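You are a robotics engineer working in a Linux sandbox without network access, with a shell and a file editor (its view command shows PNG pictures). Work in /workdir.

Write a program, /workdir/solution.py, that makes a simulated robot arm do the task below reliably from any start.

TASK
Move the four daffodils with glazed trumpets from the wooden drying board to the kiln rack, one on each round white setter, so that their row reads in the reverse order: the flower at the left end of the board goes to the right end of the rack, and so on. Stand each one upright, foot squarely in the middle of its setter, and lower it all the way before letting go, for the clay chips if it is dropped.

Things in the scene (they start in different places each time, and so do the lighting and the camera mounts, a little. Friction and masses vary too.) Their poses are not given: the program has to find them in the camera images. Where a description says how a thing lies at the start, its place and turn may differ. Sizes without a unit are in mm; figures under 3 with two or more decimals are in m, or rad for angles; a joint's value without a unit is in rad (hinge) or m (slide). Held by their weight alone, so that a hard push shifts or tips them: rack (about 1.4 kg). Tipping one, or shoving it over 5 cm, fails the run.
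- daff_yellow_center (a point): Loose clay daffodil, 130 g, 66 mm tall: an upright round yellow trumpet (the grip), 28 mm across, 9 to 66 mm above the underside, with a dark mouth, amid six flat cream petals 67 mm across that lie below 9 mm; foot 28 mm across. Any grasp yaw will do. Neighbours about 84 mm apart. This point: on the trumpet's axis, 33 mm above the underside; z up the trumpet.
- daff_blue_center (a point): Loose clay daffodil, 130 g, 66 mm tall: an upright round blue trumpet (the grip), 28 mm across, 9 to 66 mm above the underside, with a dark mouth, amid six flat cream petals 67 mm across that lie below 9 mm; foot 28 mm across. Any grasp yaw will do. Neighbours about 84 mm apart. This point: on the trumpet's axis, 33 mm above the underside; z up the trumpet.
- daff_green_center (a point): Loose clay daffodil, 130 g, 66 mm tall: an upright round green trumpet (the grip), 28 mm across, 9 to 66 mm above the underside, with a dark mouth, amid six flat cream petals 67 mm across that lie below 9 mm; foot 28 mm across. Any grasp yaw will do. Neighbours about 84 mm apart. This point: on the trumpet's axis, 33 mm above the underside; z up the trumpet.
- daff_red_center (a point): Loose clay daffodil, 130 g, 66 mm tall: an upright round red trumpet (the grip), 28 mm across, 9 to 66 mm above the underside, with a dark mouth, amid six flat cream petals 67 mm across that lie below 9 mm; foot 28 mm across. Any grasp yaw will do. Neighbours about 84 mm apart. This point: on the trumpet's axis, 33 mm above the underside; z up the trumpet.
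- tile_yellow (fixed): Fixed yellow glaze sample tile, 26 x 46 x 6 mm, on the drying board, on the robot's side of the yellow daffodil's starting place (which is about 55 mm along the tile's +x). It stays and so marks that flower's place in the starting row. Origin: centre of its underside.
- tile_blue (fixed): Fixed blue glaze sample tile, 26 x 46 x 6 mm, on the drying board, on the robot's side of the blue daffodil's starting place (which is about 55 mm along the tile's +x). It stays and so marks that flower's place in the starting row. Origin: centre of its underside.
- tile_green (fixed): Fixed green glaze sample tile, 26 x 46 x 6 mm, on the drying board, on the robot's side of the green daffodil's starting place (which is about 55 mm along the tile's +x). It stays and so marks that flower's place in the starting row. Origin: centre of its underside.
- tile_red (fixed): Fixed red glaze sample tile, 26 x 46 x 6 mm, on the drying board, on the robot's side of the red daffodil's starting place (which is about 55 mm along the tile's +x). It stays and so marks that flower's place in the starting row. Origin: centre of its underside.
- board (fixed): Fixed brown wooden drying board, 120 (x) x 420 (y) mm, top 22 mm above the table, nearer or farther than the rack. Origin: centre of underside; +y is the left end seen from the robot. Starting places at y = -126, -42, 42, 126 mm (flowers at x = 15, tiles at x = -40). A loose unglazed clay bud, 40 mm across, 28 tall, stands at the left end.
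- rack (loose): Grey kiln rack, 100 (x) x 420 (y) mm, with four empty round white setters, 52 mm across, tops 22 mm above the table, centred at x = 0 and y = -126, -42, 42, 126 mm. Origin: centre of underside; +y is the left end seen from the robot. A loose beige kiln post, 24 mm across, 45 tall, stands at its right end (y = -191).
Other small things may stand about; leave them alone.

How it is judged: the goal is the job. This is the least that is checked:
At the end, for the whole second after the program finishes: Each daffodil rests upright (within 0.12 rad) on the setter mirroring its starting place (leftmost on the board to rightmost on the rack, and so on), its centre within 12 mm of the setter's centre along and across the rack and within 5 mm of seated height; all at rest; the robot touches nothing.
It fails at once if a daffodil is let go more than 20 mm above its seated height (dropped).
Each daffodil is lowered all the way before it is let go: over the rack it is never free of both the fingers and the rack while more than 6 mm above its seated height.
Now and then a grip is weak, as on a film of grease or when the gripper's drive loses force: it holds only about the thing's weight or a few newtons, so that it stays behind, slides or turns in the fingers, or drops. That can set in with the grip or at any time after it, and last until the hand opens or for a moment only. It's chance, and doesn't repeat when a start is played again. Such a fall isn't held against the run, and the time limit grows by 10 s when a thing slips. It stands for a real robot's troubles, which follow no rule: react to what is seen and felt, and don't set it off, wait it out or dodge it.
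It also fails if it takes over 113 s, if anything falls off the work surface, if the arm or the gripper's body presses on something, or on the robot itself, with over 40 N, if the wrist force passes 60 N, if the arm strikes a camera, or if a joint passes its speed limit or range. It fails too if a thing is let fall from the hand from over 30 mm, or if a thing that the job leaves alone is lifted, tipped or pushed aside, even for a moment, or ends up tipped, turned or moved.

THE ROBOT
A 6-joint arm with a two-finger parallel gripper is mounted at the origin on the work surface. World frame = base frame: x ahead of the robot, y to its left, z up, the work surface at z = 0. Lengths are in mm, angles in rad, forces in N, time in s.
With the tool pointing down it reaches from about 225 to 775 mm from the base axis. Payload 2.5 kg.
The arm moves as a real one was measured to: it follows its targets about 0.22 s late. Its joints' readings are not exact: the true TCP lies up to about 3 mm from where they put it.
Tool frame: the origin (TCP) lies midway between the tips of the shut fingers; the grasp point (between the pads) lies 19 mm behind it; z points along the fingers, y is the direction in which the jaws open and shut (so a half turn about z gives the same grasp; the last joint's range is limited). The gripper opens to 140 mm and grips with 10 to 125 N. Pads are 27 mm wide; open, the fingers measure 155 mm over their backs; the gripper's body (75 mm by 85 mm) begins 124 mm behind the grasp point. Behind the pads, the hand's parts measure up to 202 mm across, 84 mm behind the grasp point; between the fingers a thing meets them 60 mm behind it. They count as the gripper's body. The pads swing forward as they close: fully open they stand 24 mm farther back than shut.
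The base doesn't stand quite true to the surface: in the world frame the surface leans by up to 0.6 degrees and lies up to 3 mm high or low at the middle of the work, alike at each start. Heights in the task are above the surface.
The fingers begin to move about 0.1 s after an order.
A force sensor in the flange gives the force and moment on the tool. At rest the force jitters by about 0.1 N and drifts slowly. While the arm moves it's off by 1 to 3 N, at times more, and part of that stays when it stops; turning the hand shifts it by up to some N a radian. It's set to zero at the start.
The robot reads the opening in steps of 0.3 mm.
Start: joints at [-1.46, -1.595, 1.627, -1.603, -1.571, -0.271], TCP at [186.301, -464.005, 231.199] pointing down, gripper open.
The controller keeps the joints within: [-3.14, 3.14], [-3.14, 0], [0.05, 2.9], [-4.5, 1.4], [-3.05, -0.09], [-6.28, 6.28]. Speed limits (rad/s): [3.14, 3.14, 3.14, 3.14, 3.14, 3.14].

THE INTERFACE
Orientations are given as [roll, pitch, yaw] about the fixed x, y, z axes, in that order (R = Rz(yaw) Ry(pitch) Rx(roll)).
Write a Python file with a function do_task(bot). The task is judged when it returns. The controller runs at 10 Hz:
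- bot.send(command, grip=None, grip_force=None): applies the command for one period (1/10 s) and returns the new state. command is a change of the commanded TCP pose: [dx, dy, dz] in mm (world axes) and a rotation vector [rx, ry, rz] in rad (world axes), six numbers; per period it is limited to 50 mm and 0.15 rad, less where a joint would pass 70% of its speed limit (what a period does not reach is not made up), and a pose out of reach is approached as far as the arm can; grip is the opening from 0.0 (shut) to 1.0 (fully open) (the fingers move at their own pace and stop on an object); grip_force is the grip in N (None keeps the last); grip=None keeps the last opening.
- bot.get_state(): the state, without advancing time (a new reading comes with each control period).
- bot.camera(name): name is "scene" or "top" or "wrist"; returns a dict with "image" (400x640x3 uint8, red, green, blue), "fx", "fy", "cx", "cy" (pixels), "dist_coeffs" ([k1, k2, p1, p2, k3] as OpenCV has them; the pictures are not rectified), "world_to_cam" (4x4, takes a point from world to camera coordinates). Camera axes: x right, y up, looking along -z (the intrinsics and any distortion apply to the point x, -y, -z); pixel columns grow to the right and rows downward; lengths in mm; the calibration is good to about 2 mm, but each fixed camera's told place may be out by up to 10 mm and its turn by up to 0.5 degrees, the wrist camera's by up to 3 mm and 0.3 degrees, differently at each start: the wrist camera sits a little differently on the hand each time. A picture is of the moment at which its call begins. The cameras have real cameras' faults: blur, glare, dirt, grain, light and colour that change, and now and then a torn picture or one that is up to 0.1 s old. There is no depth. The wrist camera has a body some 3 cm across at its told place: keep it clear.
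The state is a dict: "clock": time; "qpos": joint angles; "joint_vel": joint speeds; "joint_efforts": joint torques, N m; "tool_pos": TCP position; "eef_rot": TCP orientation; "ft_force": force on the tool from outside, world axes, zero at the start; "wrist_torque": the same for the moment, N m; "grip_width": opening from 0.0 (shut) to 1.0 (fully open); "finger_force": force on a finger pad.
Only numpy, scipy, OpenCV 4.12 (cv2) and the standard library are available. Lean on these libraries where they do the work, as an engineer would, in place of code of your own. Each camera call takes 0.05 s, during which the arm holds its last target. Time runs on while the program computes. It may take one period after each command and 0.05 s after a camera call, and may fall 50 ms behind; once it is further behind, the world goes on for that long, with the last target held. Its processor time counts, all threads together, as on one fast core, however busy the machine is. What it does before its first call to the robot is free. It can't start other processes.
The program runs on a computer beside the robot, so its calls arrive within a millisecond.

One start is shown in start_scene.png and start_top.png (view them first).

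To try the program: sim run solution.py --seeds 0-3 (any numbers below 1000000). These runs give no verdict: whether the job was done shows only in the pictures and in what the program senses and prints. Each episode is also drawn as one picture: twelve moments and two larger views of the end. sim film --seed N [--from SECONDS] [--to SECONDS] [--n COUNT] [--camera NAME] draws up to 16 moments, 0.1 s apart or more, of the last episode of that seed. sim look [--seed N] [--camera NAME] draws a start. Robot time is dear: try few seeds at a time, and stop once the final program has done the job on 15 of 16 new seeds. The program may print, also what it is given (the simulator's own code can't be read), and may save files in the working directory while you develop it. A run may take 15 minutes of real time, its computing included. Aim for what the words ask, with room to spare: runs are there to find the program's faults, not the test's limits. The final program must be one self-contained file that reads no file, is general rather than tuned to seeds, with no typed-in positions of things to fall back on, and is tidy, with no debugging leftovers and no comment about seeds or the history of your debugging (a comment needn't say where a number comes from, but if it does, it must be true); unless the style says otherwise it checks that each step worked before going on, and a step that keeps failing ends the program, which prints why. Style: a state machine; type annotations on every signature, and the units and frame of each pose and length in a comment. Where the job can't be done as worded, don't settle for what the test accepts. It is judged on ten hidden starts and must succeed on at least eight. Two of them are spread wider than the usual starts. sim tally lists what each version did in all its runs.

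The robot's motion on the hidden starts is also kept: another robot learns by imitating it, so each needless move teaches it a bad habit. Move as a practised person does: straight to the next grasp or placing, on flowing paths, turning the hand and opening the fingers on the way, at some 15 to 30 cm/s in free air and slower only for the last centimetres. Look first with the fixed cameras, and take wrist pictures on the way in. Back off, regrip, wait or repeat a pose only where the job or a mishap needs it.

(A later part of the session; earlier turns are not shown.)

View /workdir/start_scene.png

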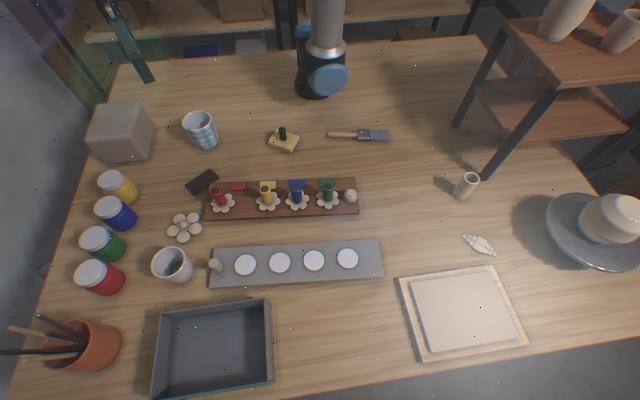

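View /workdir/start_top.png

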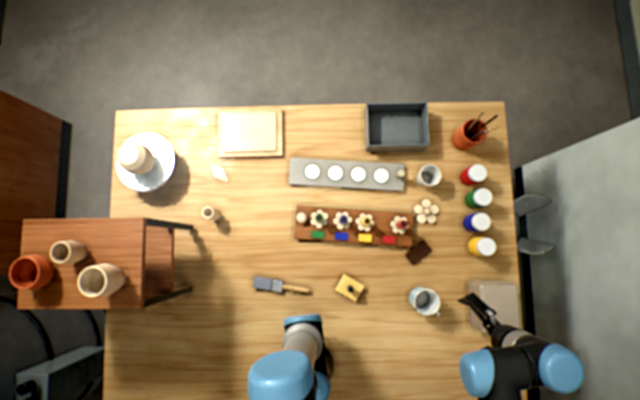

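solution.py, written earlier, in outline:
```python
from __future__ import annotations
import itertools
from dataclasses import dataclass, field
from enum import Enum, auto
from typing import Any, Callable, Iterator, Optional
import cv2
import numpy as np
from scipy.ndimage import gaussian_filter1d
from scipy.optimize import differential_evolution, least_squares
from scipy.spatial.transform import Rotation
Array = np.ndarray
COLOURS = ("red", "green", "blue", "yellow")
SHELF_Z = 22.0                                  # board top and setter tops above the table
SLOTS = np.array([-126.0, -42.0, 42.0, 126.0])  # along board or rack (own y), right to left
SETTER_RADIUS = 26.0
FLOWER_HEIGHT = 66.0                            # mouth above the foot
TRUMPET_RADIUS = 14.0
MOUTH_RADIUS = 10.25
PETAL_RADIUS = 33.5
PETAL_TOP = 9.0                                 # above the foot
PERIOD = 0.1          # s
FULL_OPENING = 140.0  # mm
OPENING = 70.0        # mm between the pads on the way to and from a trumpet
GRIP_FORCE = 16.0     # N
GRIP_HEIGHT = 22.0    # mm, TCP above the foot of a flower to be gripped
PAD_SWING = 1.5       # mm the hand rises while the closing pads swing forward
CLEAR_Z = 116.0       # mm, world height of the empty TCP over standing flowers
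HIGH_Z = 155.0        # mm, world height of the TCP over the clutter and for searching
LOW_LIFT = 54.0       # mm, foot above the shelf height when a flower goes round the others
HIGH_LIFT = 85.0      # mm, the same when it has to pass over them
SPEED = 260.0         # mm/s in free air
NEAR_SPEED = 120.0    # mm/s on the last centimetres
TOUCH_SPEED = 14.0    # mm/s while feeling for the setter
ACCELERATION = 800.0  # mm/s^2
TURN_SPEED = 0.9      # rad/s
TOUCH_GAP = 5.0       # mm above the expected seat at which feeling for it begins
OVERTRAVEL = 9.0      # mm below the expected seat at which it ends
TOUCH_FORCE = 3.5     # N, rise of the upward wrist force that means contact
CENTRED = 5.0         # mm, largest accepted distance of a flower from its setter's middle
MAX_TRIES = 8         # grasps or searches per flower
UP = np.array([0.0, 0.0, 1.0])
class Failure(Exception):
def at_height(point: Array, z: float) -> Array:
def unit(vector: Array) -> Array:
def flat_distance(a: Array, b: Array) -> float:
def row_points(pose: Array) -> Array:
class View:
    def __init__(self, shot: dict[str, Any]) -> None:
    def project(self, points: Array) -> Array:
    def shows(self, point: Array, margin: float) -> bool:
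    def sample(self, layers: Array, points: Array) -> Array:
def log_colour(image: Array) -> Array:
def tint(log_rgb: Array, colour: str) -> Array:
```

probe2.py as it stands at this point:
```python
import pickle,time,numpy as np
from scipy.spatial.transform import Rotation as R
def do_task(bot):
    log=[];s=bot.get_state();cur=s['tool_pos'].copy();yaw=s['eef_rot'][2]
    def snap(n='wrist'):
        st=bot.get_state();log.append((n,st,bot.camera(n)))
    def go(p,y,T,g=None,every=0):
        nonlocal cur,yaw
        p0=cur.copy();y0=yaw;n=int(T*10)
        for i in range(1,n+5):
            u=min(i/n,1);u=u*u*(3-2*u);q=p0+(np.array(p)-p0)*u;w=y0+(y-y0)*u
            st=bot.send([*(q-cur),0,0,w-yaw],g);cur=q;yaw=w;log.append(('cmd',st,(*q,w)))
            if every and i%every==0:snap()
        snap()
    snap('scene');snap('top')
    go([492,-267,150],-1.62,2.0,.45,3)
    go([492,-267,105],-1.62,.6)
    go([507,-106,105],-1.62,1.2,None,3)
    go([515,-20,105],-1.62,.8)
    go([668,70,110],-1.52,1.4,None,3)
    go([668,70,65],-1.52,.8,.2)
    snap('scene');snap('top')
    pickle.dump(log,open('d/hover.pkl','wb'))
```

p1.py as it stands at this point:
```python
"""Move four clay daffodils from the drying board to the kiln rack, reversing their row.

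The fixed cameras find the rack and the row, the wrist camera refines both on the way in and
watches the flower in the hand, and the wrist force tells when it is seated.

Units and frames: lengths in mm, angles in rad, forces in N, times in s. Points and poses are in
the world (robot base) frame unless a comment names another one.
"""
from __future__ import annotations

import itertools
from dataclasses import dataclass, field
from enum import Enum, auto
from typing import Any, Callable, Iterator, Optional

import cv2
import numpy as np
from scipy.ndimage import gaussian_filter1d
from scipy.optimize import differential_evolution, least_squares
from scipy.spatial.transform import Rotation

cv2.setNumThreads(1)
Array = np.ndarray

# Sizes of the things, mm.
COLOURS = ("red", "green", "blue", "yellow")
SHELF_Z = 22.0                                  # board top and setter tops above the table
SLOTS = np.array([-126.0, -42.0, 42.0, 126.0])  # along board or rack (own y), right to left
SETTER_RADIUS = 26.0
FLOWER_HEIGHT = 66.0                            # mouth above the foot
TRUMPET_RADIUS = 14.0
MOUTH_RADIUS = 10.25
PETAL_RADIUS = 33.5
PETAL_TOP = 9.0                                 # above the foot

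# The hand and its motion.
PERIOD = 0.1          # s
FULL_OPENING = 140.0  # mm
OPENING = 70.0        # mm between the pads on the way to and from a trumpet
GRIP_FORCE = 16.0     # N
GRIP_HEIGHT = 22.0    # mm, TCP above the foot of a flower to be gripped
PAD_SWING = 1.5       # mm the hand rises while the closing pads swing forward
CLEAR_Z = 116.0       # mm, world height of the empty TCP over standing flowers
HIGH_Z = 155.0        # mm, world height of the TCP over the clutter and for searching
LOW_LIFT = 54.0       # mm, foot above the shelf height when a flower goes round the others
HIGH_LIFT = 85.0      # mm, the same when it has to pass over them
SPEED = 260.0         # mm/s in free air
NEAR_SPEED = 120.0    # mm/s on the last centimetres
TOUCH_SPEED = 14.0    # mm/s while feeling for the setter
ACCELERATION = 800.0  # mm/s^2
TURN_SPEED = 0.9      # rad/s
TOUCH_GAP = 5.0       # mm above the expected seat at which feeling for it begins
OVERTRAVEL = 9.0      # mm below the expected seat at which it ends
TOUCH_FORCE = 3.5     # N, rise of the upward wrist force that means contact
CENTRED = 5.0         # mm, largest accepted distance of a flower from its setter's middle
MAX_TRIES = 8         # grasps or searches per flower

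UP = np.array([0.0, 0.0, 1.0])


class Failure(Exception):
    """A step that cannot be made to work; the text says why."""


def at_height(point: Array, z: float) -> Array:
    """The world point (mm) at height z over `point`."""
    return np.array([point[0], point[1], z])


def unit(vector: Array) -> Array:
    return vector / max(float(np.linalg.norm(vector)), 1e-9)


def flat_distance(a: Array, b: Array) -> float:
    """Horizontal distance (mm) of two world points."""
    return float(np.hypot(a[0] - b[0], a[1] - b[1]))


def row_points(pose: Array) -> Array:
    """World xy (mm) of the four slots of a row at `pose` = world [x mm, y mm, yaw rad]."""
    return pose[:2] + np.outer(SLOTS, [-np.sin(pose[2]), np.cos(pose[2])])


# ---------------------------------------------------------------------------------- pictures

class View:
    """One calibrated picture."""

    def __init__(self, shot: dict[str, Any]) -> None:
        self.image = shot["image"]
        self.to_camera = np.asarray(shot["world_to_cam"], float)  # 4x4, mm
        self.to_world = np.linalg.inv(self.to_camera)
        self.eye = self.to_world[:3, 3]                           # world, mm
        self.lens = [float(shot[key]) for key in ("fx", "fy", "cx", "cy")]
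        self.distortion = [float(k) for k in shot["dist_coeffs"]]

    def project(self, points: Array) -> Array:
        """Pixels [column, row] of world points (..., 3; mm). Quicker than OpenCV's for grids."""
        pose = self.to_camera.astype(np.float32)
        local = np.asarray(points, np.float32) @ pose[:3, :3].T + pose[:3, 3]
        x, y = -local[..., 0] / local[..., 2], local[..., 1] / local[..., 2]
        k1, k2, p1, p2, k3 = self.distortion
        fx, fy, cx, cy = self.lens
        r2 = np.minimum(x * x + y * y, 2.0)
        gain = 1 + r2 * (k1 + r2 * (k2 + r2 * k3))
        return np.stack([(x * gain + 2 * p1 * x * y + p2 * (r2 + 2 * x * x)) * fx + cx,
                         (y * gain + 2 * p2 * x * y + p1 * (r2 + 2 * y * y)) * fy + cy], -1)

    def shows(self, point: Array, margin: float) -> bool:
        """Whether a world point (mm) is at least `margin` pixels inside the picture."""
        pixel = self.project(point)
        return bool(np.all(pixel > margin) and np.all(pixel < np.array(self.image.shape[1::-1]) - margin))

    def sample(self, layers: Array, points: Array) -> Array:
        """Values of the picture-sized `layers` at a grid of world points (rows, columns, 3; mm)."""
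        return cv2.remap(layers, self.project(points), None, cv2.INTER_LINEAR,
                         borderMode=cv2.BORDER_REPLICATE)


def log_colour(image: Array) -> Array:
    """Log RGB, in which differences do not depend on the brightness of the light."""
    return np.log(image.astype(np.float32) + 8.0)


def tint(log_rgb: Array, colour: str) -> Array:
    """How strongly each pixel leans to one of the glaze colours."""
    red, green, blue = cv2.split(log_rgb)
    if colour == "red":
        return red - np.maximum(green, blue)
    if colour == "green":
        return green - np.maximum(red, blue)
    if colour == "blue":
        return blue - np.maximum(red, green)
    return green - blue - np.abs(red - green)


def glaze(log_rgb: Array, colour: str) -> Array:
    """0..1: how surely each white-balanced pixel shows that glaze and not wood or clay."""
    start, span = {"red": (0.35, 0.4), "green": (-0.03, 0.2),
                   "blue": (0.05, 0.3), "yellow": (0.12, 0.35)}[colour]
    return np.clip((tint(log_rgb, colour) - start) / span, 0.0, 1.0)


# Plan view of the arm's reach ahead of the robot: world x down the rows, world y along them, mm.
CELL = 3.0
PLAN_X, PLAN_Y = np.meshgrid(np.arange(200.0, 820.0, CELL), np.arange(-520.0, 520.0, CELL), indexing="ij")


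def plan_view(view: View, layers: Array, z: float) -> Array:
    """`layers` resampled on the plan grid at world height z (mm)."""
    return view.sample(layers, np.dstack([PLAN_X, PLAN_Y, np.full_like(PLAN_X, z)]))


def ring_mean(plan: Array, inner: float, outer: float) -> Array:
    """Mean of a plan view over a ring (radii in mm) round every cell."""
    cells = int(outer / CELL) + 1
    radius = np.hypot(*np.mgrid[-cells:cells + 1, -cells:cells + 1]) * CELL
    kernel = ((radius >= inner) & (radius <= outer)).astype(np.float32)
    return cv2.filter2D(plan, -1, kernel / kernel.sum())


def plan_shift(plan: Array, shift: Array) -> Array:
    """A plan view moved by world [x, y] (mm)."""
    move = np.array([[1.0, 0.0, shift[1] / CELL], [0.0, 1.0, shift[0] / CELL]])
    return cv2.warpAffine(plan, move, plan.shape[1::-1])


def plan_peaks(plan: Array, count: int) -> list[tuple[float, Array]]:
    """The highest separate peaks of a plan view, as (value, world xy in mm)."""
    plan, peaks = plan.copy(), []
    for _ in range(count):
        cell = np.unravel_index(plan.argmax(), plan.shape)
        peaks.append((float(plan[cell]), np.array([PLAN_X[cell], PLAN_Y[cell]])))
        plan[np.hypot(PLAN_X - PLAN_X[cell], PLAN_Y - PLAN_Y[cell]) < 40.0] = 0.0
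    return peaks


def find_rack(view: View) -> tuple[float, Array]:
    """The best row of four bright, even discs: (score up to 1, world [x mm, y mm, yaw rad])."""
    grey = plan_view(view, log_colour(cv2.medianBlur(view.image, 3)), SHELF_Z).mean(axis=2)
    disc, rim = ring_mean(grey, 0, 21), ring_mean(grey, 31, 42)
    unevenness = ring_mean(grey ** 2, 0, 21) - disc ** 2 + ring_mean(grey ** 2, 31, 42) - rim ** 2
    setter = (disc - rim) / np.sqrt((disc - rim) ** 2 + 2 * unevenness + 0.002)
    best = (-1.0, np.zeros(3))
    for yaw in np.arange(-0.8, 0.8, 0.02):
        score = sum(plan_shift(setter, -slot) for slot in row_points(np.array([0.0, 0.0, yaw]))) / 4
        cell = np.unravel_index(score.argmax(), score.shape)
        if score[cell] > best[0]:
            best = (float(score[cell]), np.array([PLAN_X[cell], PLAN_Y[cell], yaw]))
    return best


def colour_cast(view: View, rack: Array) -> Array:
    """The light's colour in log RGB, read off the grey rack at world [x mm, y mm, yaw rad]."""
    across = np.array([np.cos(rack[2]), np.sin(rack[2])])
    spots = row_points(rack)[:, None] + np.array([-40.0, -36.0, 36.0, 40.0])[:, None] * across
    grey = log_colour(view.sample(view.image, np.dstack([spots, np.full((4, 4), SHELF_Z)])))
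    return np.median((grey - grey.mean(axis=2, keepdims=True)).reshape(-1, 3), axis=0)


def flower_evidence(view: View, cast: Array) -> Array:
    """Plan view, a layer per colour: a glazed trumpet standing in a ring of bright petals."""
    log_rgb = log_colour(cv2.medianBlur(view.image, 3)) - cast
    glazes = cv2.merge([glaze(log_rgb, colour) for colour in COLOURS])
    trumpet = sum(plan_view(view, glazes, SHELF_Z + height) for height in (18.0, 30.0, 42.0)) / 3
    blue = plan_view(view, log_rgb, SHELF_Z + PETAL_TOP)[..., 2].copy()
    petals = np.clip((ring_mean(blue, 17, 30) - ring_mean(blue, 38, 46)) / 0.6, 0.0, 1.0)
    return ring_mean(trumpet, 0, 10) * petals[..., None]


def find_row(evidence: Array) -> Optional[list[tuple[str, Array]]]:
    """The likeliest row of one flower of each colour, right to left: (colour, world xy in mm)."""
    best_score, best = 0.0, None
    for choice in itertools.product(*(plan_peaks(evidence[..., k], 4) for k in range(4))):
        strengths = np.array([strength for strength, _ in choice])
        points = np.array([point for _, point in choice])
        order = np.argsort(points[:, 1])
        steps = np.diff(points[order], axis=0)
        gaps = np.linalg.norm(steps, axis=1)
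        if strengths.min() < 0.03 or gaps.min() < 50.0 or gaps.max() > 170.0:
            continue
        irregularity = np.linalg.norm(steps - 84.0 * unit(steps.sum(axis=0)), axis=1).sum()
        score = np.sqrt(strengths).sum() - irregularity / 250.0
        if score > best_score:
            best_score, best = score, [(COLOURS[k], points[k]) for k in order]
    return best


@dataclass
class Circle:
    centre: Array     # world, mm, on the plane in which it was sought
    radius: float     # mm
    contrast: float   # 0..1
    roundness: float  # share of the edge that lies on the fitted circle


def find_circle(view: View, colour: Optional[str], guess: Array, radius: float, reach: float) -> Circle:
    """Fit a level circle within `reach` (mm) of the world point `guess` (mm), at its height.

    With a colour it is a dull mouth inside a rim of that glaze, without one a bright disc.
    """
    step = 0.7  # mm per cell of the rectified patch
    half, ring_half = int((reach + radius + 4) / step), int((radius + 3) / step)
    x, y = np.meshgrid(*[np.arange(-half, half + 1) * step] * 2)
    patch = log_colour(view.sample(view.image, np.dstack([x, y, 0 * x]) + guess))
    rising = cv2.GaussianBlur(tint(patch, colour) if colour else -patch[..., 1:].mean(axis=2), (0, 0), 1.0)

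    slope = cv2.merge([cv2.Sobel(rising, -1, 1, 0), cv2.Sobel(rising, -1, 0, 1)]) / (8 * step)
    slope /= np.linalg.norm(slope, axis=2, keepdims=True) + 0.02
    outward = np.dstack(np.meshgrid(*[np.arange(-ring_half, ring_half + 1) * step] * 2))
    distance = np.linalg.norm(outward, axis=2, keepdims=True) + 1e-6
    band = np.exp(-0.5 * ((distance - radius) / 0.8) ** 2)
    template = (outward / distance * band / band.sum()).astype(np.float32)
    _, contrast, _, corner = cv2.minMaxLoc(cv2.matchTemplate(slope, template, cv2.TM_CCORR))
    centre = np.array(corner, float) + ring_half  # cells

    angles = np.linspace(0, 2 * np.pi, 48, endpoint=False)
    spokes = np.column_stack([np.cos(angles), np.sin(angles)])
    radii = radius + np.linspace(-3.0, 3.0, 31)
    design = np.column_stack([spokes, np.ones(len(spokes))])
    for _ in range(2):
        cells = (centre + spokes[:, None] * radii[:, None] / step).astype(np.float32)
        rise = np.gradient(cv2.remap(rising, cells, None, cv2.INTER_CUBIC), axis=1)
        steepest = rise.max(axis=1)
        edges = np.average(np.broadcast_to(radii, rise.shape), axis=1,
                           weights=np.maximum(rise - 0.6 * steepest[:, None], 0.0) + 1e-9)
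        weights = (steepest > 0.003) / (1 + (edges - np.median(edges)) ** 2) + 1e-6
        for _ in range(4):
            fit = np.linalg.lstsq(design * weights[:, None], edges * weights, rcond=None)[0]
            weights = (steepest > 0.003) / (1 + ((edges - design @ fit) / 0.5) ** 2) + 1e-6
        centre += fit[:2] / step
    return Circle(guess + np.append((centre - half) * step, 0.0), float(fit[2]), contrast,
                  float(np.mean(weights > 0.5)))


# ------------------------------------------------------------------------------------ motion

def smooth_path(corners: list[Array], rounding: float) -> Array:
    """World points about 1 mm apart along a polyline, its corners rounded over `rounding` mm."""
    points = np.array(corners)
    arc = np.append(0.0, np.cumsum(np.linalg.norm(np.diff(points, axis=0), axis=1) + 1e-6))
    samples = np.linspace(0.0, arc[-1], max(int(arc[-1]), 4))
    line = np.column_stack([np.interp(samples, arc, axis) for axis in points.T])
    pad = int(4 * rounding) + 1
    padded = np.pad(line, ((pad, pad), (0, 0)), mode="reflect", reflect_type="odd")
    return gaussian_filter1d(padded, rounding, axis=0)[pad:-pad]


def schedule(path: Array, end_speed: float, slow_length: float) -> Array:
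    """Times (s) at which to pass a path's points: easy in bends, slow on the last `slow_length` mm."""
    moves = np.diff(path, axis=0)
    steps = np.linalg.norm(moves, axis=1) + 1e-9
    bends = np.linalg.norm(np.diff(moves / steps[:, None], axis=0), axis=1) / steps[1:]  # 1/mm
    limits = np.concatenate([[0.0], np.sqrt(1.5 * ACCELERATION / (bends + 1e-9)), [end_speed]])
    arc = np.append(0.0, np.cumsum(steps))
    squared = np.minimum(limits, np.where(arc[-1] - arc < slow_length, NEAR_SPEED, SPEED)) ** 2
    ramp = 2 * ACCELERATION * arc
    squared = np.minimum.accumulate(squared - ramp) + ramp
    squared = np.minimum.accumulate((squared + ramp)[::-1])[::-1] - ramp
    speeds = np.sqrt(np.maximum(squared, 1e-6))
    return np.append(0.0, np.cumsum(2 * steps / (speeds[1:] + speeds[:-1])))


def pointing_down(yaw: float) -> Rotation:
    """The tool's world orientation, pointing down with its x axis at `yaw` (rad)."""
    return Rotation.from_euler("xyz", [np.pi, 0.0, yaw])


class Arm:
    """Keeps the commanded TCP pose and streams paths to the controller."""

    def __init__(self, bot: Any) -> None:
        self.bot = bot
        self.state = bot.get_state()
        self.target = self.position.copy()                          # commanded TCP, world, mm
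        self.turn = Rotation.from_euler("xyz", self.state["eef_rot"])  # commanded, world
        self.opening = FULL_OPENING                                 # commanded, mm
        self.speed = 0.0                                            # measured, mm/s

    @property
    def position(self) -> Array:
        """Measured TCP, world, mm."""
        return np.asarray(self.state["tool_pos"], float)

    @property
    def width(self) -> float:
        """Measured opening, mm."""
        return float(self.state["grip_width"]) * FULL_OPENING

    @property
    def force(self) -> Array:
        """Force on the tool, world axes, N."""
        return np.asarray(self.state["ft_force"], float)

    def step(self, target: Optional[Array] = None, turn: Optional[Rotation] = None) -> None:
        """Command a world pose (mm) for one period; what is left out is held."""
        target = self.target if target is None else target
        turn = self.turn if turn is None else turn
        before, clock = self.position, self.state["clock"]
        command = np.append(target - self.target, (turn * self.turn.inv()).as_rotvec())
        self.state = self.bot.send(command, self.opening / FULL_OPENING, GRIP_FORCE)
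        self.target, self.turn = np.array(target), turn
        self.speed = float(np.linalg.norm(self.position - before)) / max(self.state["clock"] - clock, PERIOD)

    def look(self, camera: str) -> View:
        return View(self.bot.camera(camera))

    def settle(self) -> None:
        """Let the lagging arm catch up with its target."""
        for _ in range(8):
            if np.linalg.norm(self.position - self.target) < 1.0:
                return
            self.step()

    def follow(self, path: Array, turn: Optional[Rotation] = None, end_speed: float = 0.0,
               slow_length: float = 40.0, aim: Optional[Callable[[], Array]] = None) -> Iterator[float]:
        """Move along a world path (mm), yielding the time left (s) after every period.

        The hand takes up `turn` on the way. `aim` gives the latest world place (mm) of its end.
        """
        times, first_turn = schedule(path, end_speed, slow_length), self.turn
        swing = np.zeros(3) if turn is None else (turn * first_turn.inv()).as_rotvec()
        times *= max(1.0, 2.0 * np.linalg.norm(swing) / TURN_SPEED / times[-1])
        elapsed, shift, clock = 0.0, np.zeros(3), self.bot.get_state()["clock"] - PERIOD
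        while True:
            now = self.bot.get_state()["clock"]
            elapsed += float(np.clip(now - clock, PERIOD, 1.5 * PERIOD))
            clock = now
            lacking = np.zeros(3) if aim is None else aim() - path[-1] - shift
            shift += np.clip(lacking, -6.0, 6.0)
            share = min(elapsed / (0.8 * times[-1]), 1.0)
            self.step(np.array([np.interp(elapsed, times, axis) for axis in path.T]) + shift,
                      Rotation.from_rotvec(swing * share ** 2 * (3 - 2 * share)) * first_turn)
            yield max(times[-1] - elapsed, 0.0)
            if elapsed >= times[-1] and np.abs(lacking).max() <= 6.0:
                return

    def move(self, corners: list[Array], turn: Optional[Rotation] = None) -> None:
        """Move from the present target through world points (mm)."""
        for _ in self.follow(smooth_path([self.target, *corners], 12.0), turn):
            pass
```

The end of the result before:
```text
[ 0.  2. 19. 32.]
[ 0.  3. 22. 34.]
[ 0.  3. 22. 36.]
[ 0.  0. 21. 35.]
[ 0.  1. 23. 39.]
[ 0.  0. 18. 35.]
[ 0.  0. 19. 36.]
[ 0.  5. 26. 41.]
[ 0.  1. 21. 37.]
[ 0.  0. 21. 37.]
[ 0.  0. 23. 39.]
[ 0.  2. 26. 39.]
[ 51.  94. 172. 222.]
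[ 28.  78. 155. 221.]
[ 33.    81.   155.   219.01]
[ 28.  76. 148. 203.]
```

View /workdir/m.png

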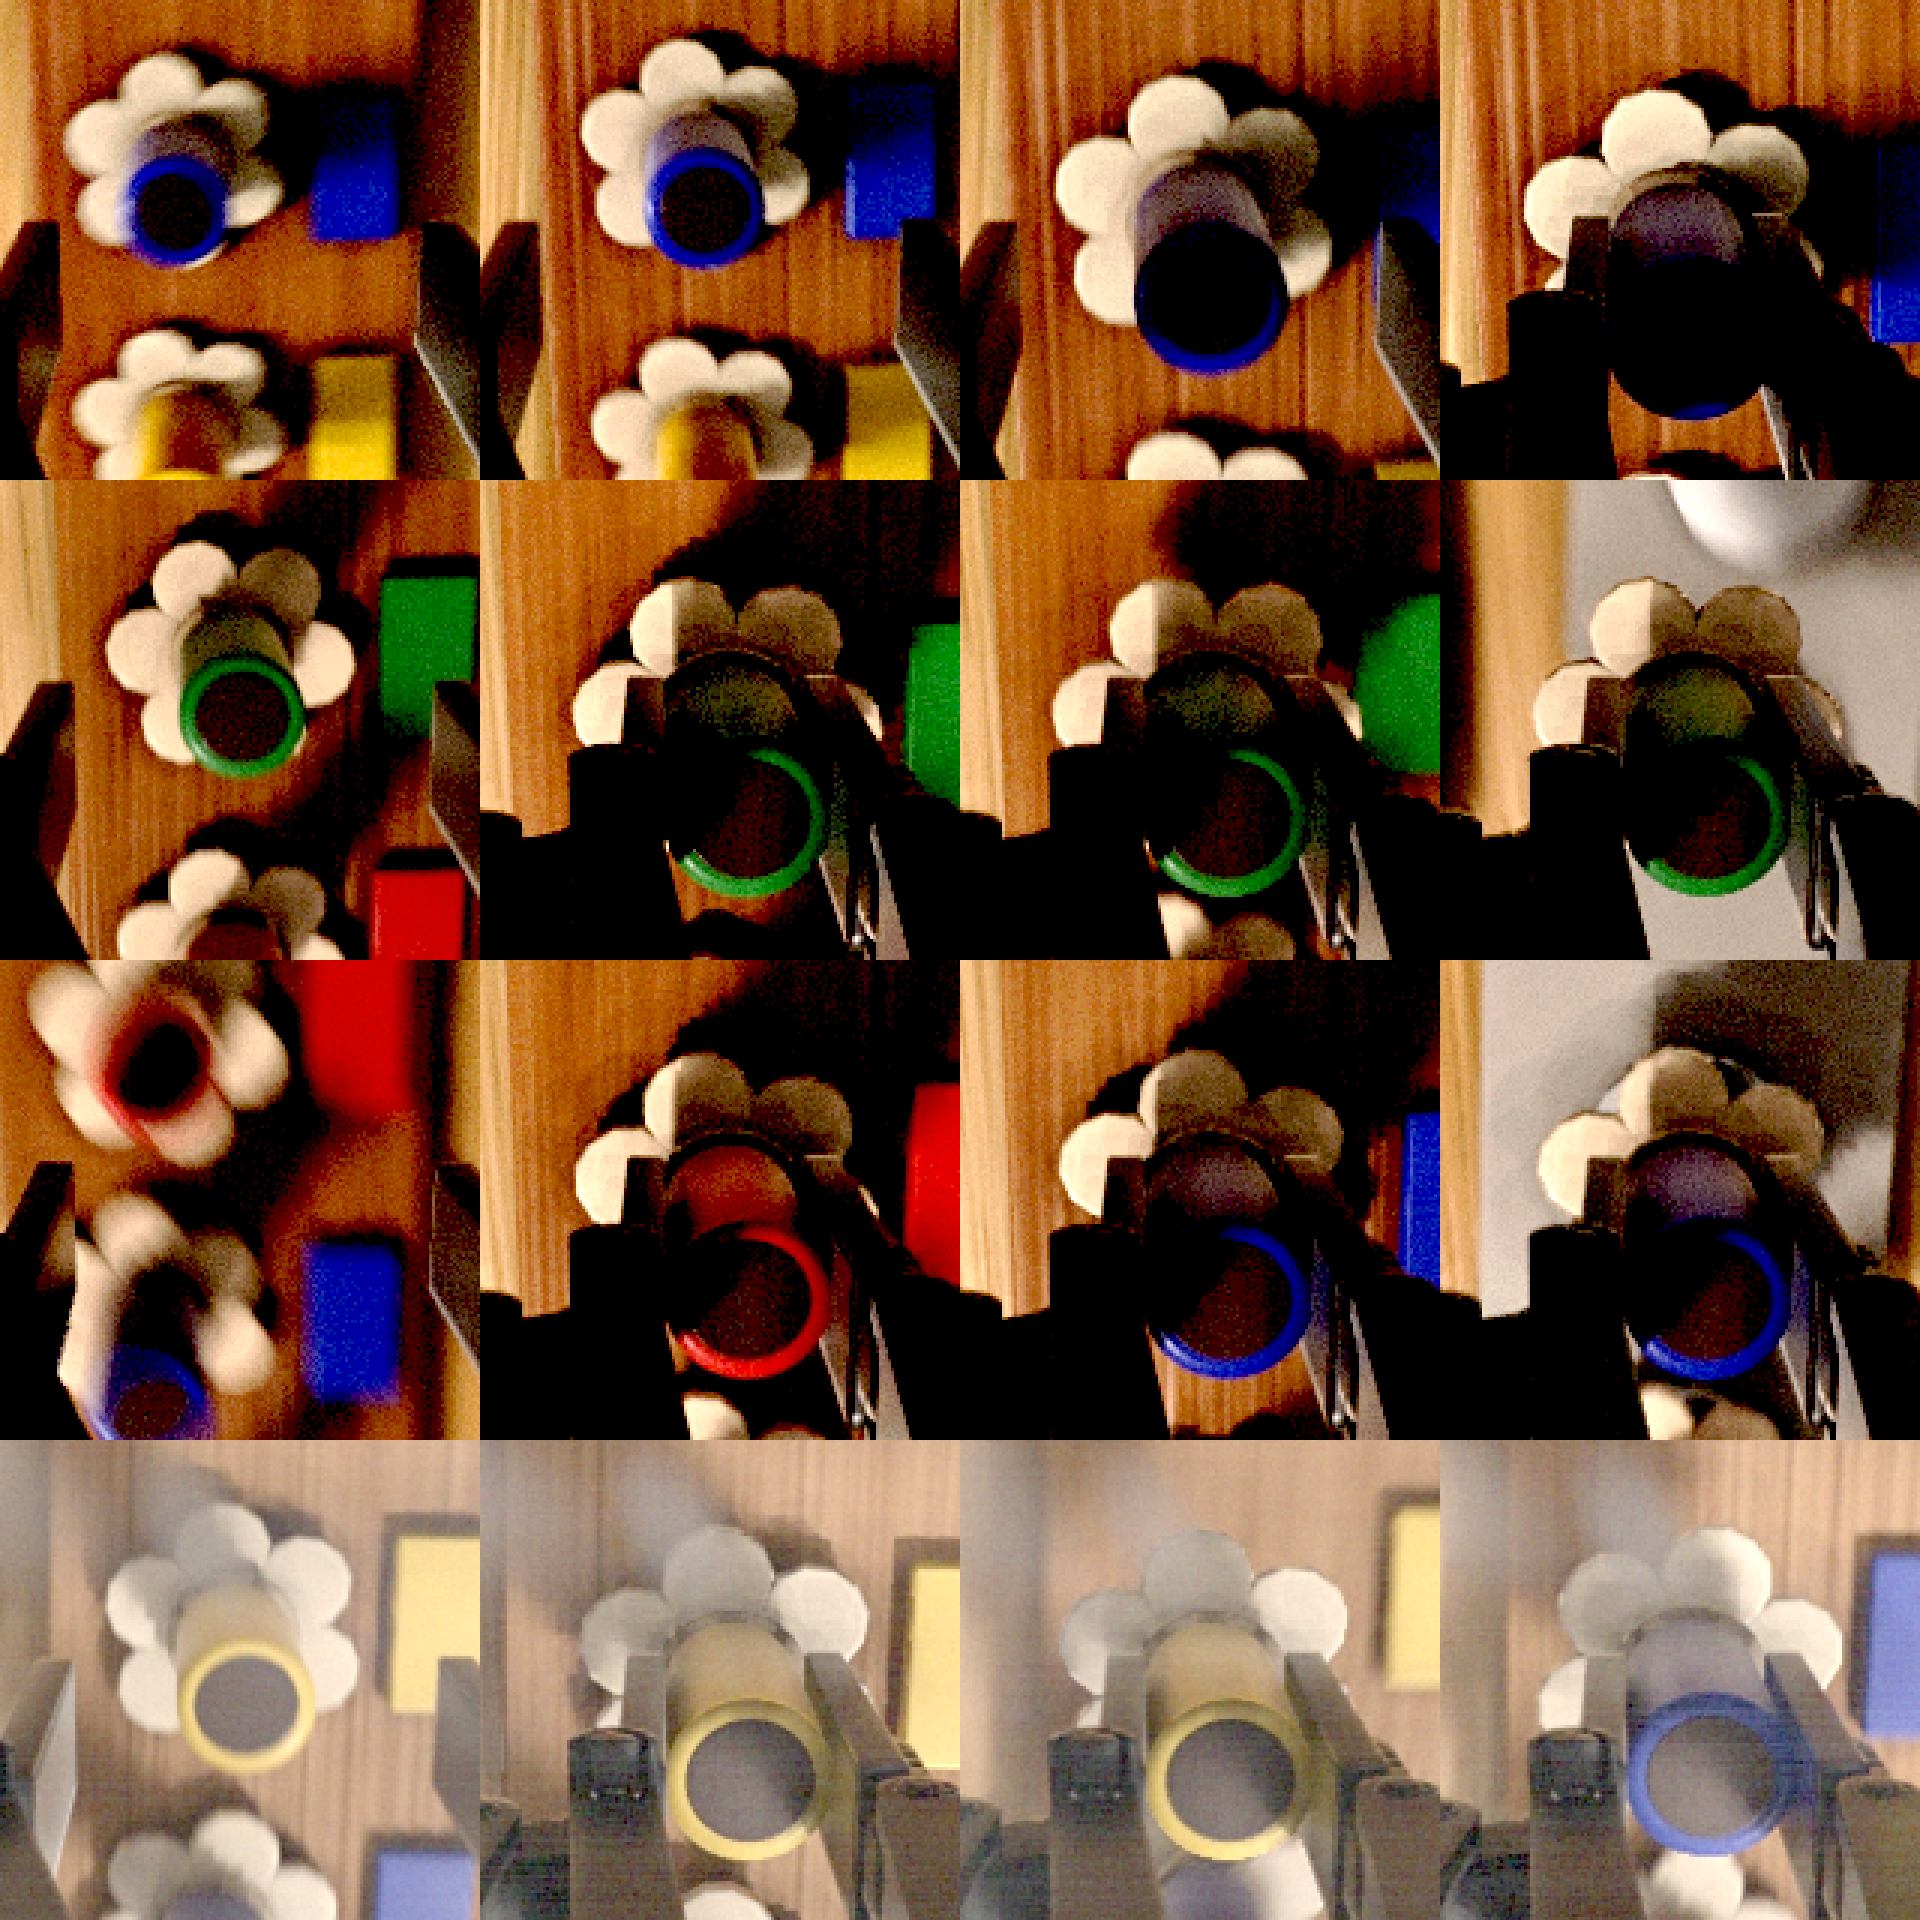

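```bash
cd /workdir; cat > t2.py <<'E'
from solution import *
import pickle,glob,time
np.set_printoptions(precision=2,suppress=True,linewidth=200)
STEP=.7
def patch(view,c,half):
    x,y=np.meshgrid(*[np.arange(-half,half+1)*STEP]*2)
    im=view.sample(view.image,np.dstack([x,y,0*x])+c).astype('f4')
    return np.log(cv2.GaussianBlur(im,(0,0),1.0)+4)
def templates(R,r):
    h=52;x,y=np.meshgrid(*[np.arange(-h,h+1)*STEP]*2);z=x+1j*y;T=[]
    for a in np.arange(10)*np.pi/30:
        d=z[...,None]-R*np.exp(1j*(a+np.arange(6)*np.pi/3));d=np.take_along_axis(d,np.abs(d).argmin(-1)[...,None],-1)[...,0]
        w=np.exp(-.5*((np.abs(d)-r)/.7)**2)*(np.abs(z)>21);t=(d/np.abs(d))**2*w/w.sum();T.append(np.dstack([t.real,t.imag]).astype('f4'))
    return T
def petals(view,c,reach,T):
    n=int(reach/STEP);L=patch(view,c,52+n)
    gx=cv2.Sobel(L,-1,1,0)/8/STEP;gy=cv2.Sobel(L,-1,0,1)/8/STEP
    xx,yy,xy=(gx*gx).mean(2),(gy*gy).mean(2),(gx*gy).mean(2)
    o=cv2.merge([xx-yy,2*xy])/(xx+yy+.03**2)[...,None]
    s=np.max([cv2.matchTemplate(o,t,cv2.TM_CCORR) for t in T],0)
    _,v,_,l=cv2.minMaxLoc(s);yy,xx=np.indices(s.shape);return v,(np.array(l)-n)*STEP,s[np.hypot(xx-l[0],yy-l[1])>8].max()
L=pickle.load(open('d/hover.pkl','rb'));W=[View(c) for n,s,c in L if n=='wrist']
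F=[(9,[495.2,-266.1]),(9,[500.6,-187.1]),(14,[499.7,-187.9]),(14,[509.6,-103.6]),(16,[509.1,-103.8]),(16,[519.4,-20.5]),(22,[518.6,-19.9])]
for z in (26,28,30):
  for R,r in((21,12),(22,11.5),(22,11),(22.5,11),(23,10.5),(23,11),(22.5,10.5),(22,10.5),(21.5,11.5)):
    T=templates(R,r);o=[petals(W[k],np.array([*p,z]),12,T) for k,p in F];print(z,R,r,np.mean([a[0] for a in o]).round(3),np.mean([a[2] for a in o]).round(3),*[a[1] for a in o])
E
python3 t2.py
```

```text
26 21 12 nan nan [-12.6  11.9] [-12.6  11.9] [-12.6  11.9] [-12.6  11.9] [-12.6  11.9] [-12.6  11.9] [-12.6  11.9]
26 22 11.5 0.732 0.274 [0.  0.7] [0.  2.1] [0. 0.] [0.  0.7] [0. 0.] [0.7 0.7] [-1.4  0. ]
26 22 11 0.689 0.274 [0.  0.7] [0.  2.1] [0. 0.] [0.  0.7] [0. 0.] [0.7 0.7] [-1.4  0. ]
26 22.5 11 0.709 0.272 [0.  0.7] [0.  2.1] [0. 0.] [0.  1.4] [0. 0.] [0.7 0.7] [-1.4  0. ]
26 23 10.5 0.676 0.257 [0.  0.7] [0.  2.1] [0. 0.] [0.  0.7] [0. 0.] [0.7 0.7] [-1.4  0. ]
26 23 11 0.702 0.265 [0.  0.7] [0.  2.1] [0. 0.] [0.  1.4] [0. 0.] [0.7 0.7] [-1.4  0. ]
26 22.5 10.5 0.651 0.264 [0.  0.7] [0.  2.1] [0. 0.] [0.  0.7] [0. 0.] [0.7 0.7] [-1.4  0. ]
26 22 10.5 0.597 0.266 [0.  0.7] [0.  1.4] [0. 0.] [0.  0.7] [0. 0.] [0.7 0.7] [-1.4 -0.7]
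26 21.5 11.5 0.718 0.282 [0.  0.7] [0.  1.4] [0. 0.] [0.  0.7] [0. 0.] [0.7 0.7] [-1.4  0. ]
28 21 12 nan nan [-12.6  11.9] [-12.6  11.9] [-12.6  11.9] [-12.6  11.9] [-12.6  11.9] [-12.6  11.9] [-12.6  11.9]
28 22 11.5 0.735 0.277 [0.  0.7] [0.  0.7] [0. 0.] [0.  0.7] [0. 0.] [0.7 0.7] [-0.7  0. ]
28 22 11 0.707 0.277 [0.  0.7] [0.  0.7] [0. 0.] [0.  0.7] [0. 0.] [0.7 0.7] [-0.7  0. ]
28 22.5 11 0.716 0.27 [0.  0.7] [0.  0.7] [0. 0.] [0.  0.7] [0. 0.] [0.7 0.7] [-0.7  0. ]
28 23 10.5 0.688 0.263 [0.  0.7] [0.7 0.7] [0. 0.] [0.  0.7] [0. 0.] [0.7 0.7] [-0.7  0. ]
28 23 11 0.699 0.268 [0.  0.7] [0.  0.7] [0. 0.] [0.  0.7] [0. 0.] [0.7 0.7] [-0.7  0. ]
28 22.5 10.5 0.674 0.263 [0.  0.7] [0.  0.7] [0. 0.] [0.  0.7] [0. 0.] [0.7 0. ] [0. 0.]
28 22 10.5 0.632 0.268 [0.  0.7] [0.  0.7] [0. 0.] [0.  0.7] [0. 0.] [0.7 0. ] [0. 0.]
28 21.5 11.5 0.731 0.286 [0.  0.7] [0.  0.7] [0. 0.] [0.  0.7] [0. 0.] [0.7 0.7] [-0.7  0. ]
30 21 12 nan nan [-12.6  11.9] [-12.6  11.9] [-12.6  11.9] [-12.6  11.9] [-12.6  11.9] [-12.6  11.9] [-12.6  11.9]
30 22 11.5 0.731 0.275 [0. 0.] [0. 0.] [0. 0.] [0. 0.] [0. 0.] [0.7 0. ] [0.7 0. ]
30 22 11 0.721 0.272 [0. 0.] [0. 0.] [0. 0.] [0. 0.] [0. 0.] [0.7 0. ] [0.7 0. ]
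30 22.5 11 0.717 0.265 [0. 0.] [0. 0.] [0. 0.] [0. 0.] [0. 0.] [0.7 0. ] [0.7 0. ]
30 23 10.5 0.694 0.258 [0. 0.] [0. 0.] [0. 0.] [0. 0.] [0. 0.] [0.7 0. ] [0.7 0. ]
30 23 11 0.687 0.266 [0. 0.] [0.7 0. ] [0. 0.] [0. 0.] [0. 0.] [0.7 0. ] [0.7 0. ]
30 22.5 10.5 0.693 0.265 [0. 0.] [0. 0.] [0. 0.] [0. 0.] [0. 0.] [0.7 0. ] [0.7 0. ]
30 22 10.5 0.664 0.271 [0. 0.] [0. 0.] [0. 0.] [0. 0.] [0. 0.] [0.7 0. ] [0.7 0. ]
30 21.5 11.5 0.74 0.282 [0. 0.] [0. 0.] [0. 0.] [0. 0.] [0. 0.] [0.7 0. ] [0.7 0. ]
/workdir/t2.py:13: RuntimeWarning: invalid value encountered in divide
  w=np.exp(-.5*((np.abs(d)-r)/.7)**2)*(np.abs(z)>21);t=(d/np.abs(d))**2*w/w.sum();T.append(np.dstack([t.real,t.imag]).astype('f4'))
```

```bash
cd /workdir; python3 - <<'E'
s=open('p1.py').read()
a=s.index("@dataclass\nclass Circle");b=s.index("# ------------------------------------------------------------------------------------ motion")
s=s[:a]+'''# Close-ups: level patches of a wrist picture, world x along the rows and y down them.
GRAIN = 0.7  # mm per cell


def patch_grid(half_size: float) -> Array:
    """A patch's cells as x + iy (mm) from its middle."""
    ticks = np.arange(-int(half_size / GRAIN), int(half_size / GRAIN) + 1) * GRAIN
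    return ticks + 1j * ticks[:, None]


def edge_template(spokes: Array, radius: float, power: int, used: Array) -> Array:
    """Edge directions of circles, from each cell's offset x + iy (mm) from its circle's centre.

    With power 1 the edge must rise outward; with power 2 it may rise or fall.
    """
    weights = np.exp(-0.5 * ((np.abs(spokes) - radius) / 0.8) ** 2) * used
    template = np.exp(1j * power * np.angle(spokes)) * weights / weights.sum()
    return np.dstack([template.real, template.imag]).astype(np.float32)


def circle_template(radius: float) -> Array:
    cells = patch_grid(radius + 3.0)
    return edge_template(cells, radius, 1, np.ones(cells.shape))


def petal_template(turn: float) -> Array:
    """The outline of the six round petals, turned by `turn` (rad)."""
    cells = patch_grid(PETAL_RADIUS + 3.0)
    sector = np.round((np.angle(cells) - turn) / (np.pi / 3))
    spokes = cells - PETAL_CIRCLE * np.exp(1j * (turn + sector * np.pi / 3))
    return edge_template(spokes, PETAL_RADIUS - PETAL_CIRCLE, 2, np.abs(cells) > PETAL_CIRCLE)


MOUTH_TEMPLATE = circle_template(MOUTH_RADIUS)
SETTER_TEMPLATE = circle_template(SETTER_RADIUS)
PETAL_TEMPLATES = [petal_template(turn) for turn in np.linspace(0, np.pi / 3, 10, endpoint=False)]


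def close_up(view: View, middle: Array, template: Array, reach: float) -> Array:
    """Log RGB patch round a world point (mm), in which `template` can shift by `reach` (mm)."""
    cells = patch_grid((len(template) // 2 + int(reach / GRAIN) + 0.5) * GRAIN)
    patch = view.sample(view.image, np.dstack([cells.real, cells.imag, 0 * cells.real]) + middle)
    return np.log(cv2.GaussianBlur(patch.astype(np.float32), (0, 0), 1.0) + 4.0)


def edge_directions(layer: Array) -> Array:
    """The direction in which a patch rises, of about unit length at any clear edge."""
    slope = cv2.merge([cv2.Sobel(layer, -1, 1, 0), cv2.Sobel(layer, -1, 0, 1)]) / (8 * GRAIN)
    return slope / (np.linalg.norm(slope, axis=2, keepdims=True) + 0.02)


def edge_orientations(log_rgb: Array) -> Array:
    """Edge normals at twice their angle, so that rising and falling edges look alike."""
    dx, dy = cv2.Sobel(log_rgb, -1, 1, 0), cv2.Sobel(log_rgb, -1, 0, 1)
    xx, yy, xy = (dx * dx).mean(axis=2), (dy * dy).mean(axis=2), (dx * dy).mean(axis=2)
    return cv2.merge([xx - yy, 2 * xy]) / (xx + yy + 0.02)[..., None]


def best_match(scores: Array, middle: Array) -> tuple[float, Array]:
    """Score and world point (mm) of the peak of a patch's scores; no score if it is at the border."""
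    _, score, _, (column, row) = cv2.minMaxLoc(scores)
    if min(row, column) == 0 or max(row, column) == len(scores) - 1:
        return 0.0, middle
    around = scores[row - 1:row + 2, column - 1:column + 2]
    fine = [(after - before) / (2 * (2 * peak - before - after) + 1e-9)
            for before, peak, after in (around[1], around[:, 1])]
    return score, middle + np.append((np.array([column, row]) + fine - len(scores) // 2) * GRAIN, 0.0)


def match_setter(view: View, guess: Array, reach: float) -> tuple[float, Array]:
    """Score (up to 1) and world point (mm) of a white disc within `reach` (mm) of `guess`."""
    darkness = -close_up(view, guess, SETTER_TEMPLATE, reach)[..., 1:].mean(axis=2)
    return best_match(cv2.matchTemplate(edge_directions(darkness), SETTER_TEMPLATE, cv2.TM_CCORR), guess)


def match_flower(view: View, colour: str, guess: Array, reach: float) -> tuple[float, Array]:
    """Score (up to 2) and foot (world, mm) of an upright flower within `reach` (mm) of `guess`.

    The dull mouth in its glazed rim and the petals' outline count alike, since shade or glare
    may hide either.
    """
    rim = tint(close_up(view, guess + FLOWER_HEIGHT * UP, MOUTH_TEMPLATE, reach), colour)
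    mouth = cv2.matchTemplate(edge_directions(rim), MOUTH_TEMPLATE, cv2.TM_CCORR)
    outline = edge_orientations(close_up(view, guess + PETAL_TOP * UP, PETAL_TEMPLATES[0], reach))
    petals = np.max([cv2.matchTemplate(outline, template, cv2.TM_CCORR) for template in PETAL_TEMPLATES], axis=0)
    return best_match(mouth + petals, guess)


'''+s[b:]
s=s.replace("PETAL_TOP = 9.0                                 # above the foot","PETAL_CIRCLE = 22.0                             # radius on which the petals' middles lie\nPETAL_TOP = 8.0                                 # above the foot")
open('p1.py','w').write(s)
E
cat > t3.py <<'E'
exec(open('p1.py').read())
import pickle,glob,time,sys
np.set_printoptions(precision=2,suppress=True,linewidth=200)
for f,col,p,sp in(('d/run1799225591282048401.pkl','blue',[611,-85],[416,-12]),('d/run1799225587373027484.pkl','red',[500,-277],[653,-260]),('d/run1799225649911470697.pkl','green',[605,-133],[433,-70]),('d/run1799225656107065189.pkl','yellow',[482,-58],[658,-18])):
    W=[(s,View(c)) for n,s,c in pickle.load(open(f,'rb')) if n=='wrist'][:19];print(f)
    for s,v in W:
        g=np.array([*p,22.]);held=s['grip_width']<.22
        if held:g=s['tool_pos']-[2,0,23.5]
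        t=time.time();r=match_flower(v,col,g,20);t=time.time()-t
        fa=max(match_flower(v,col,g+d,14)[0] for d in([25,0,0],[-25,0,0],[0,25,0],[0,-25,0]))
        st=match_setter(v,np.array([*sp,22.]),20)
        print(round(s['clock'],2),'H' if held else ' ',s['tool_pos'].round(),round(r[0],2),r[1]-g,'false',round(fa,2),round(t,3),'setter',round(st[0],2),st[1][:2])
E
python3 t3.py
```

```text
d/run1799225591282048401.pkl
2.45   [ 519. -168.  172.] 0.54 [ 0.39 -6.44  0.  ] false 0.19 0.035 setter 0.83 [416.09 -14.42]
2.7   [ 564. -128.  164.] 0.0 [0. 0. 0.] false 0.77 0.032 setter 0.06 [429.22 -27.5 ]
2.95   [599. -97. 150.] 1.45 [ 1.16 -5.72  0.  ] false 0.6 0.031 setter 0.28 [414.35 -14.51]
3.2   [610. -89. 125.] 1.63 [ 1.47 -5.34  0.  ] false 0.66 0.031 setter 0.49 [414.68 -13.5 ]
3.45   [612. -90.  95.] 1.24 [ 1.79 -5.57  0.  ] false 0.71 0.032 setter 0.52 [415.26 -13.89]
3.7   [612. -90.  66.] 1.26 [ 1.7 -5.5  0. ] false 0.72 0.032 setter 0.53 [415.25 -13.88]
4.35 H [612. -90.  45.] 0.53 [ 3.21 -0.07  0.  ] false 0.56 0.031 setter 0.83 [416.11 -14.29]
4.4 H [612. -90.  45.] 0.52 [ 3.21 -0.07  0.  ] false 0.54 0.031 setter 0.83 [416.1  -14.31]
4.45 H [612. -90.  45.] 0.52 [ 3.24 -0.09  0.  ] false 0.54 0.031 setter 0.83 [416.09 -14.29]
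5.9   [612. -90. 154.] 1.64 [ 2.28 -5.28  0.  ] false 0.69 0.031 setter 0.24 [415.34 -13.74]
d/run1799225587373027484.pkl
1.77   [ 434. -318.  171.] 0.6 [ 0.68 10.32  0.  ] false 0.42 0.032 setter 0.76 [ 656.91 -263.36]
2.02   [ 477. -291.  157.] 1.0 [7.78 0.   0.  ] false 0.55 0.024 setter 0.84 [ 658.18 -262.94]
2.27   [ 494. -282.  134.] 1.52 [ 6.59 -0.42  0.  ] false 0.6 0.031 setter 0.86 [ 658.6  -262.35]
2.52   [ 489. -290.  105.] 1.36 [ 6.71 -0.86  0.  ] false 0.54 0.025 setter 0.82 [ 658.28 -262.47]
2.77   [ 486. -299.   75.] 1.35 [ 6.87 -0.85  0.  ] false 0.51 0.031 setter 0.84 [ 658.42 -262.59]
4.92   [ 486. -301.  154.] 1.56 [-3.12  4.17  0.  ] false 0.69 0.031 setter 0.77 [ 658.57 -262.47]
d/run1799225649911470697.pkl
2.5   [ 536. -189.  168.] 0.0 [0. 0. 0.] false 0.74 0.031 setter 0.48 [436.62 -68.91]
2.75   [ 579. -155.  158.] 0.8 [-3.9 -2.1  0. ] false 0.58 0.032 setter 0.26 [430.69 -72.04]
3.0   [ 600. -137.  138.] 1.53 [-1.86 -0.54  0.  ] false 0.64 0.031 setter 0.63 [433.12 -70.37]
3.25   [ 604. -134.  109.] 1.52 [-1.77 -0.39  0.  ] false 0.59 0.031 setter 0.59 [433.11 -70.22]
3.5   [ 604. -134.   79.] 1.52 [-1.8  -0.41  0.  ] false 0.57 0.03 setter 0.59 [433.04 -70.2 ]
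4.15 H [ 603. -134.   46.] 0.97 [0.31 0.01 0.  ] false 0.56 0.032 setter 0.91 [433.97 -70.13]
4.4 H [ 603. -133.   47.] 0.97 [ 0.36 -0.18  0.  ] false 0.59 0.031 setter 0.91 [434.04 -70.14]
4.55 H [ 603. -133.   56.] 0.98 [ 0.39 -0.2   0.  ] false 0.57 0.032 setter 0.91 [434.03 -70.18]
4.7 H [ 602. -133.   75.] 0.98 [ 0.37 -0.11  0.  ] false 0.59 0.031 setter 0.9 [434.08 -70.71]
4.85 H [ 595. -126.   90.] 0.91 [ 0.48 -0.12  0.  ] false 0.51 0.032 setter 0.9 [433.9  -70.57]
5.1 H [563. -89.  97.] 0.89 [ 0.52 -0.08  0.  ] false 0.47 0.033 setter 0.83 [433.83 -71.34]
5.35 H [531. -35.  98.] 0.89 [ 0.61 -0.15  0.  ] false 0.48 0.025 setter 0.84 [432.84 -71.6 ]
5.6 H [510.  26.  98.] 0.84 [ 0.46 -0.07  0.  ] false 0.46 0.031 setter 0.8 [431.74 -70.85]
5.85 H [495.  89.  98.] 0.87 [ 0.5 -0.1  0. ] false 0.5 0.029 setter 0.52 [429.99 -65.74]
6.1 H [475. 147.  97.] 0.8 [ 0.35 -0.13  0.  ] false 0.56 0.025 setter 0.0 [433. -70.]
6.35 H [461. 176.  83.] 0.77 [ 0.62 -0.24  0.  ] false 0.46 0.025 setter 0.15 [415.78 -61.05]
7.5   [456. 181.  44.] 0.07 [-11.79  -7.6    0.  ] false 0.07 0.025 setter 0.21 [418.46 -57.93]
8.45   [489. 133. 114.] 0.31 [-7.8  16.53  0.  ] false 0.3 0.025 setter 0.0 [433. -70.]
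8.7   [522.  83. 116.] 0.45 [ -7.67 -14.97   0.  ] false 0.52 0.025 setter 0.54 [430.82 -68.94]
d/run1799225656107065189.pkl
2.23   [ 420. -148.  172.] 0.35 [ -3.69 -14.59   0.  ] false 0.38 0.025 setter 0.77 [656.63 -18.08]
2.48   [ 455. -101.  163.] 0.78 [-4.41 -0.62  0.  ] false 0.42 0.024 setter 0.77 [655.66 -18.52]
2.73   [478. -68. 146.] 1.48 [-1.86  3.52  0.  ] false 0.43 0.026 setter 0.89 [655.73 -18.16]
2.98   [482. -58. 119.] 1.59 [-1.74  3.56  0.  ] false 0.41 0.025 setter 0.87 [656.22 -18.06]
3.23   [481. -55.  89.] 1.59 [-1.83  3.57  0.  ] false 0.49 0.025 setter 0.86 [656.11 -18.08]
3.48   [480. -55.  61.] 1.62 [-1.89  3.68  0.  ] false 0.35 0.026 setter 0.84 [656.08 -18.02]
4.03 H [480. -55.  46.] 1.29 [0.01 0.13 0.  ] false 0.38 0.025 setter 0.86 [656.09 -18.14]
4.28 H [480. -54.  47.] 1.29 [-0.    0.11  0.  ] false 0.46 0.026 setter 0.86 [656.08 -18.16]
4.42 H [480. -54.  56.] 1.32 [-0.07  0.13  0.  ] false 0.47 0.025 setter 0.86 [656.03 -18.22]
4.58 H [482. -54.  75.] 1.27 [0.01 0.21 0.  ] false 0.48 0.025 setter 0.82 [655.87 -18.21]
4.72 H [490. -49.  90.] 1.22 [0.01 0.23 0.  ] false 0.61 0.025 setter 0.8 [655.14 -18.5 ]
4.97 H [529. -20.  98.] 1.19 [0.06 0.07 0.  ] false 0.38 0.026 setter 0.72 [657.27 -16.62]
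5.22 H [571.  27.  98.] 1.18 [0.16 0.03 0.  ] false 0.41 0.027 setter 0.67 [656.08 -16.82]
5.47 H [599.  85.  98.] 1.13 [-0.04  0.07  0.  ] false 0.42 0.025 setter 0.69 [655.74 -14.95]
5.72 H [620. 146.  98.] 1.13 [0.13 0.09 0.  ] false 0.44 0.025 setter 0.38 [655.87 -12.34]
5.97 H [645. 202.  98.] 1.1 [ 0.01 -0.16  0.  ] false 0.39 0.025 setter 0.0 [658. -18.]
6.22 H [661. 229.  82.] 1.18 [ 0.01 -0.21  0.  ] false 0.39 0.025 setter 0.0 [658. -18.]
7.47   [665. 234.  42.] 0.08 [10.51 -0.74  0.  ] false 0.08 0.026 setter 0.0 [658. -18.]
8.43   [629. 191. 115.] 0.51 [  7.64 -16.16   0.  ] false 0.51 0.026 setter 0.0 [658. -18.]
```

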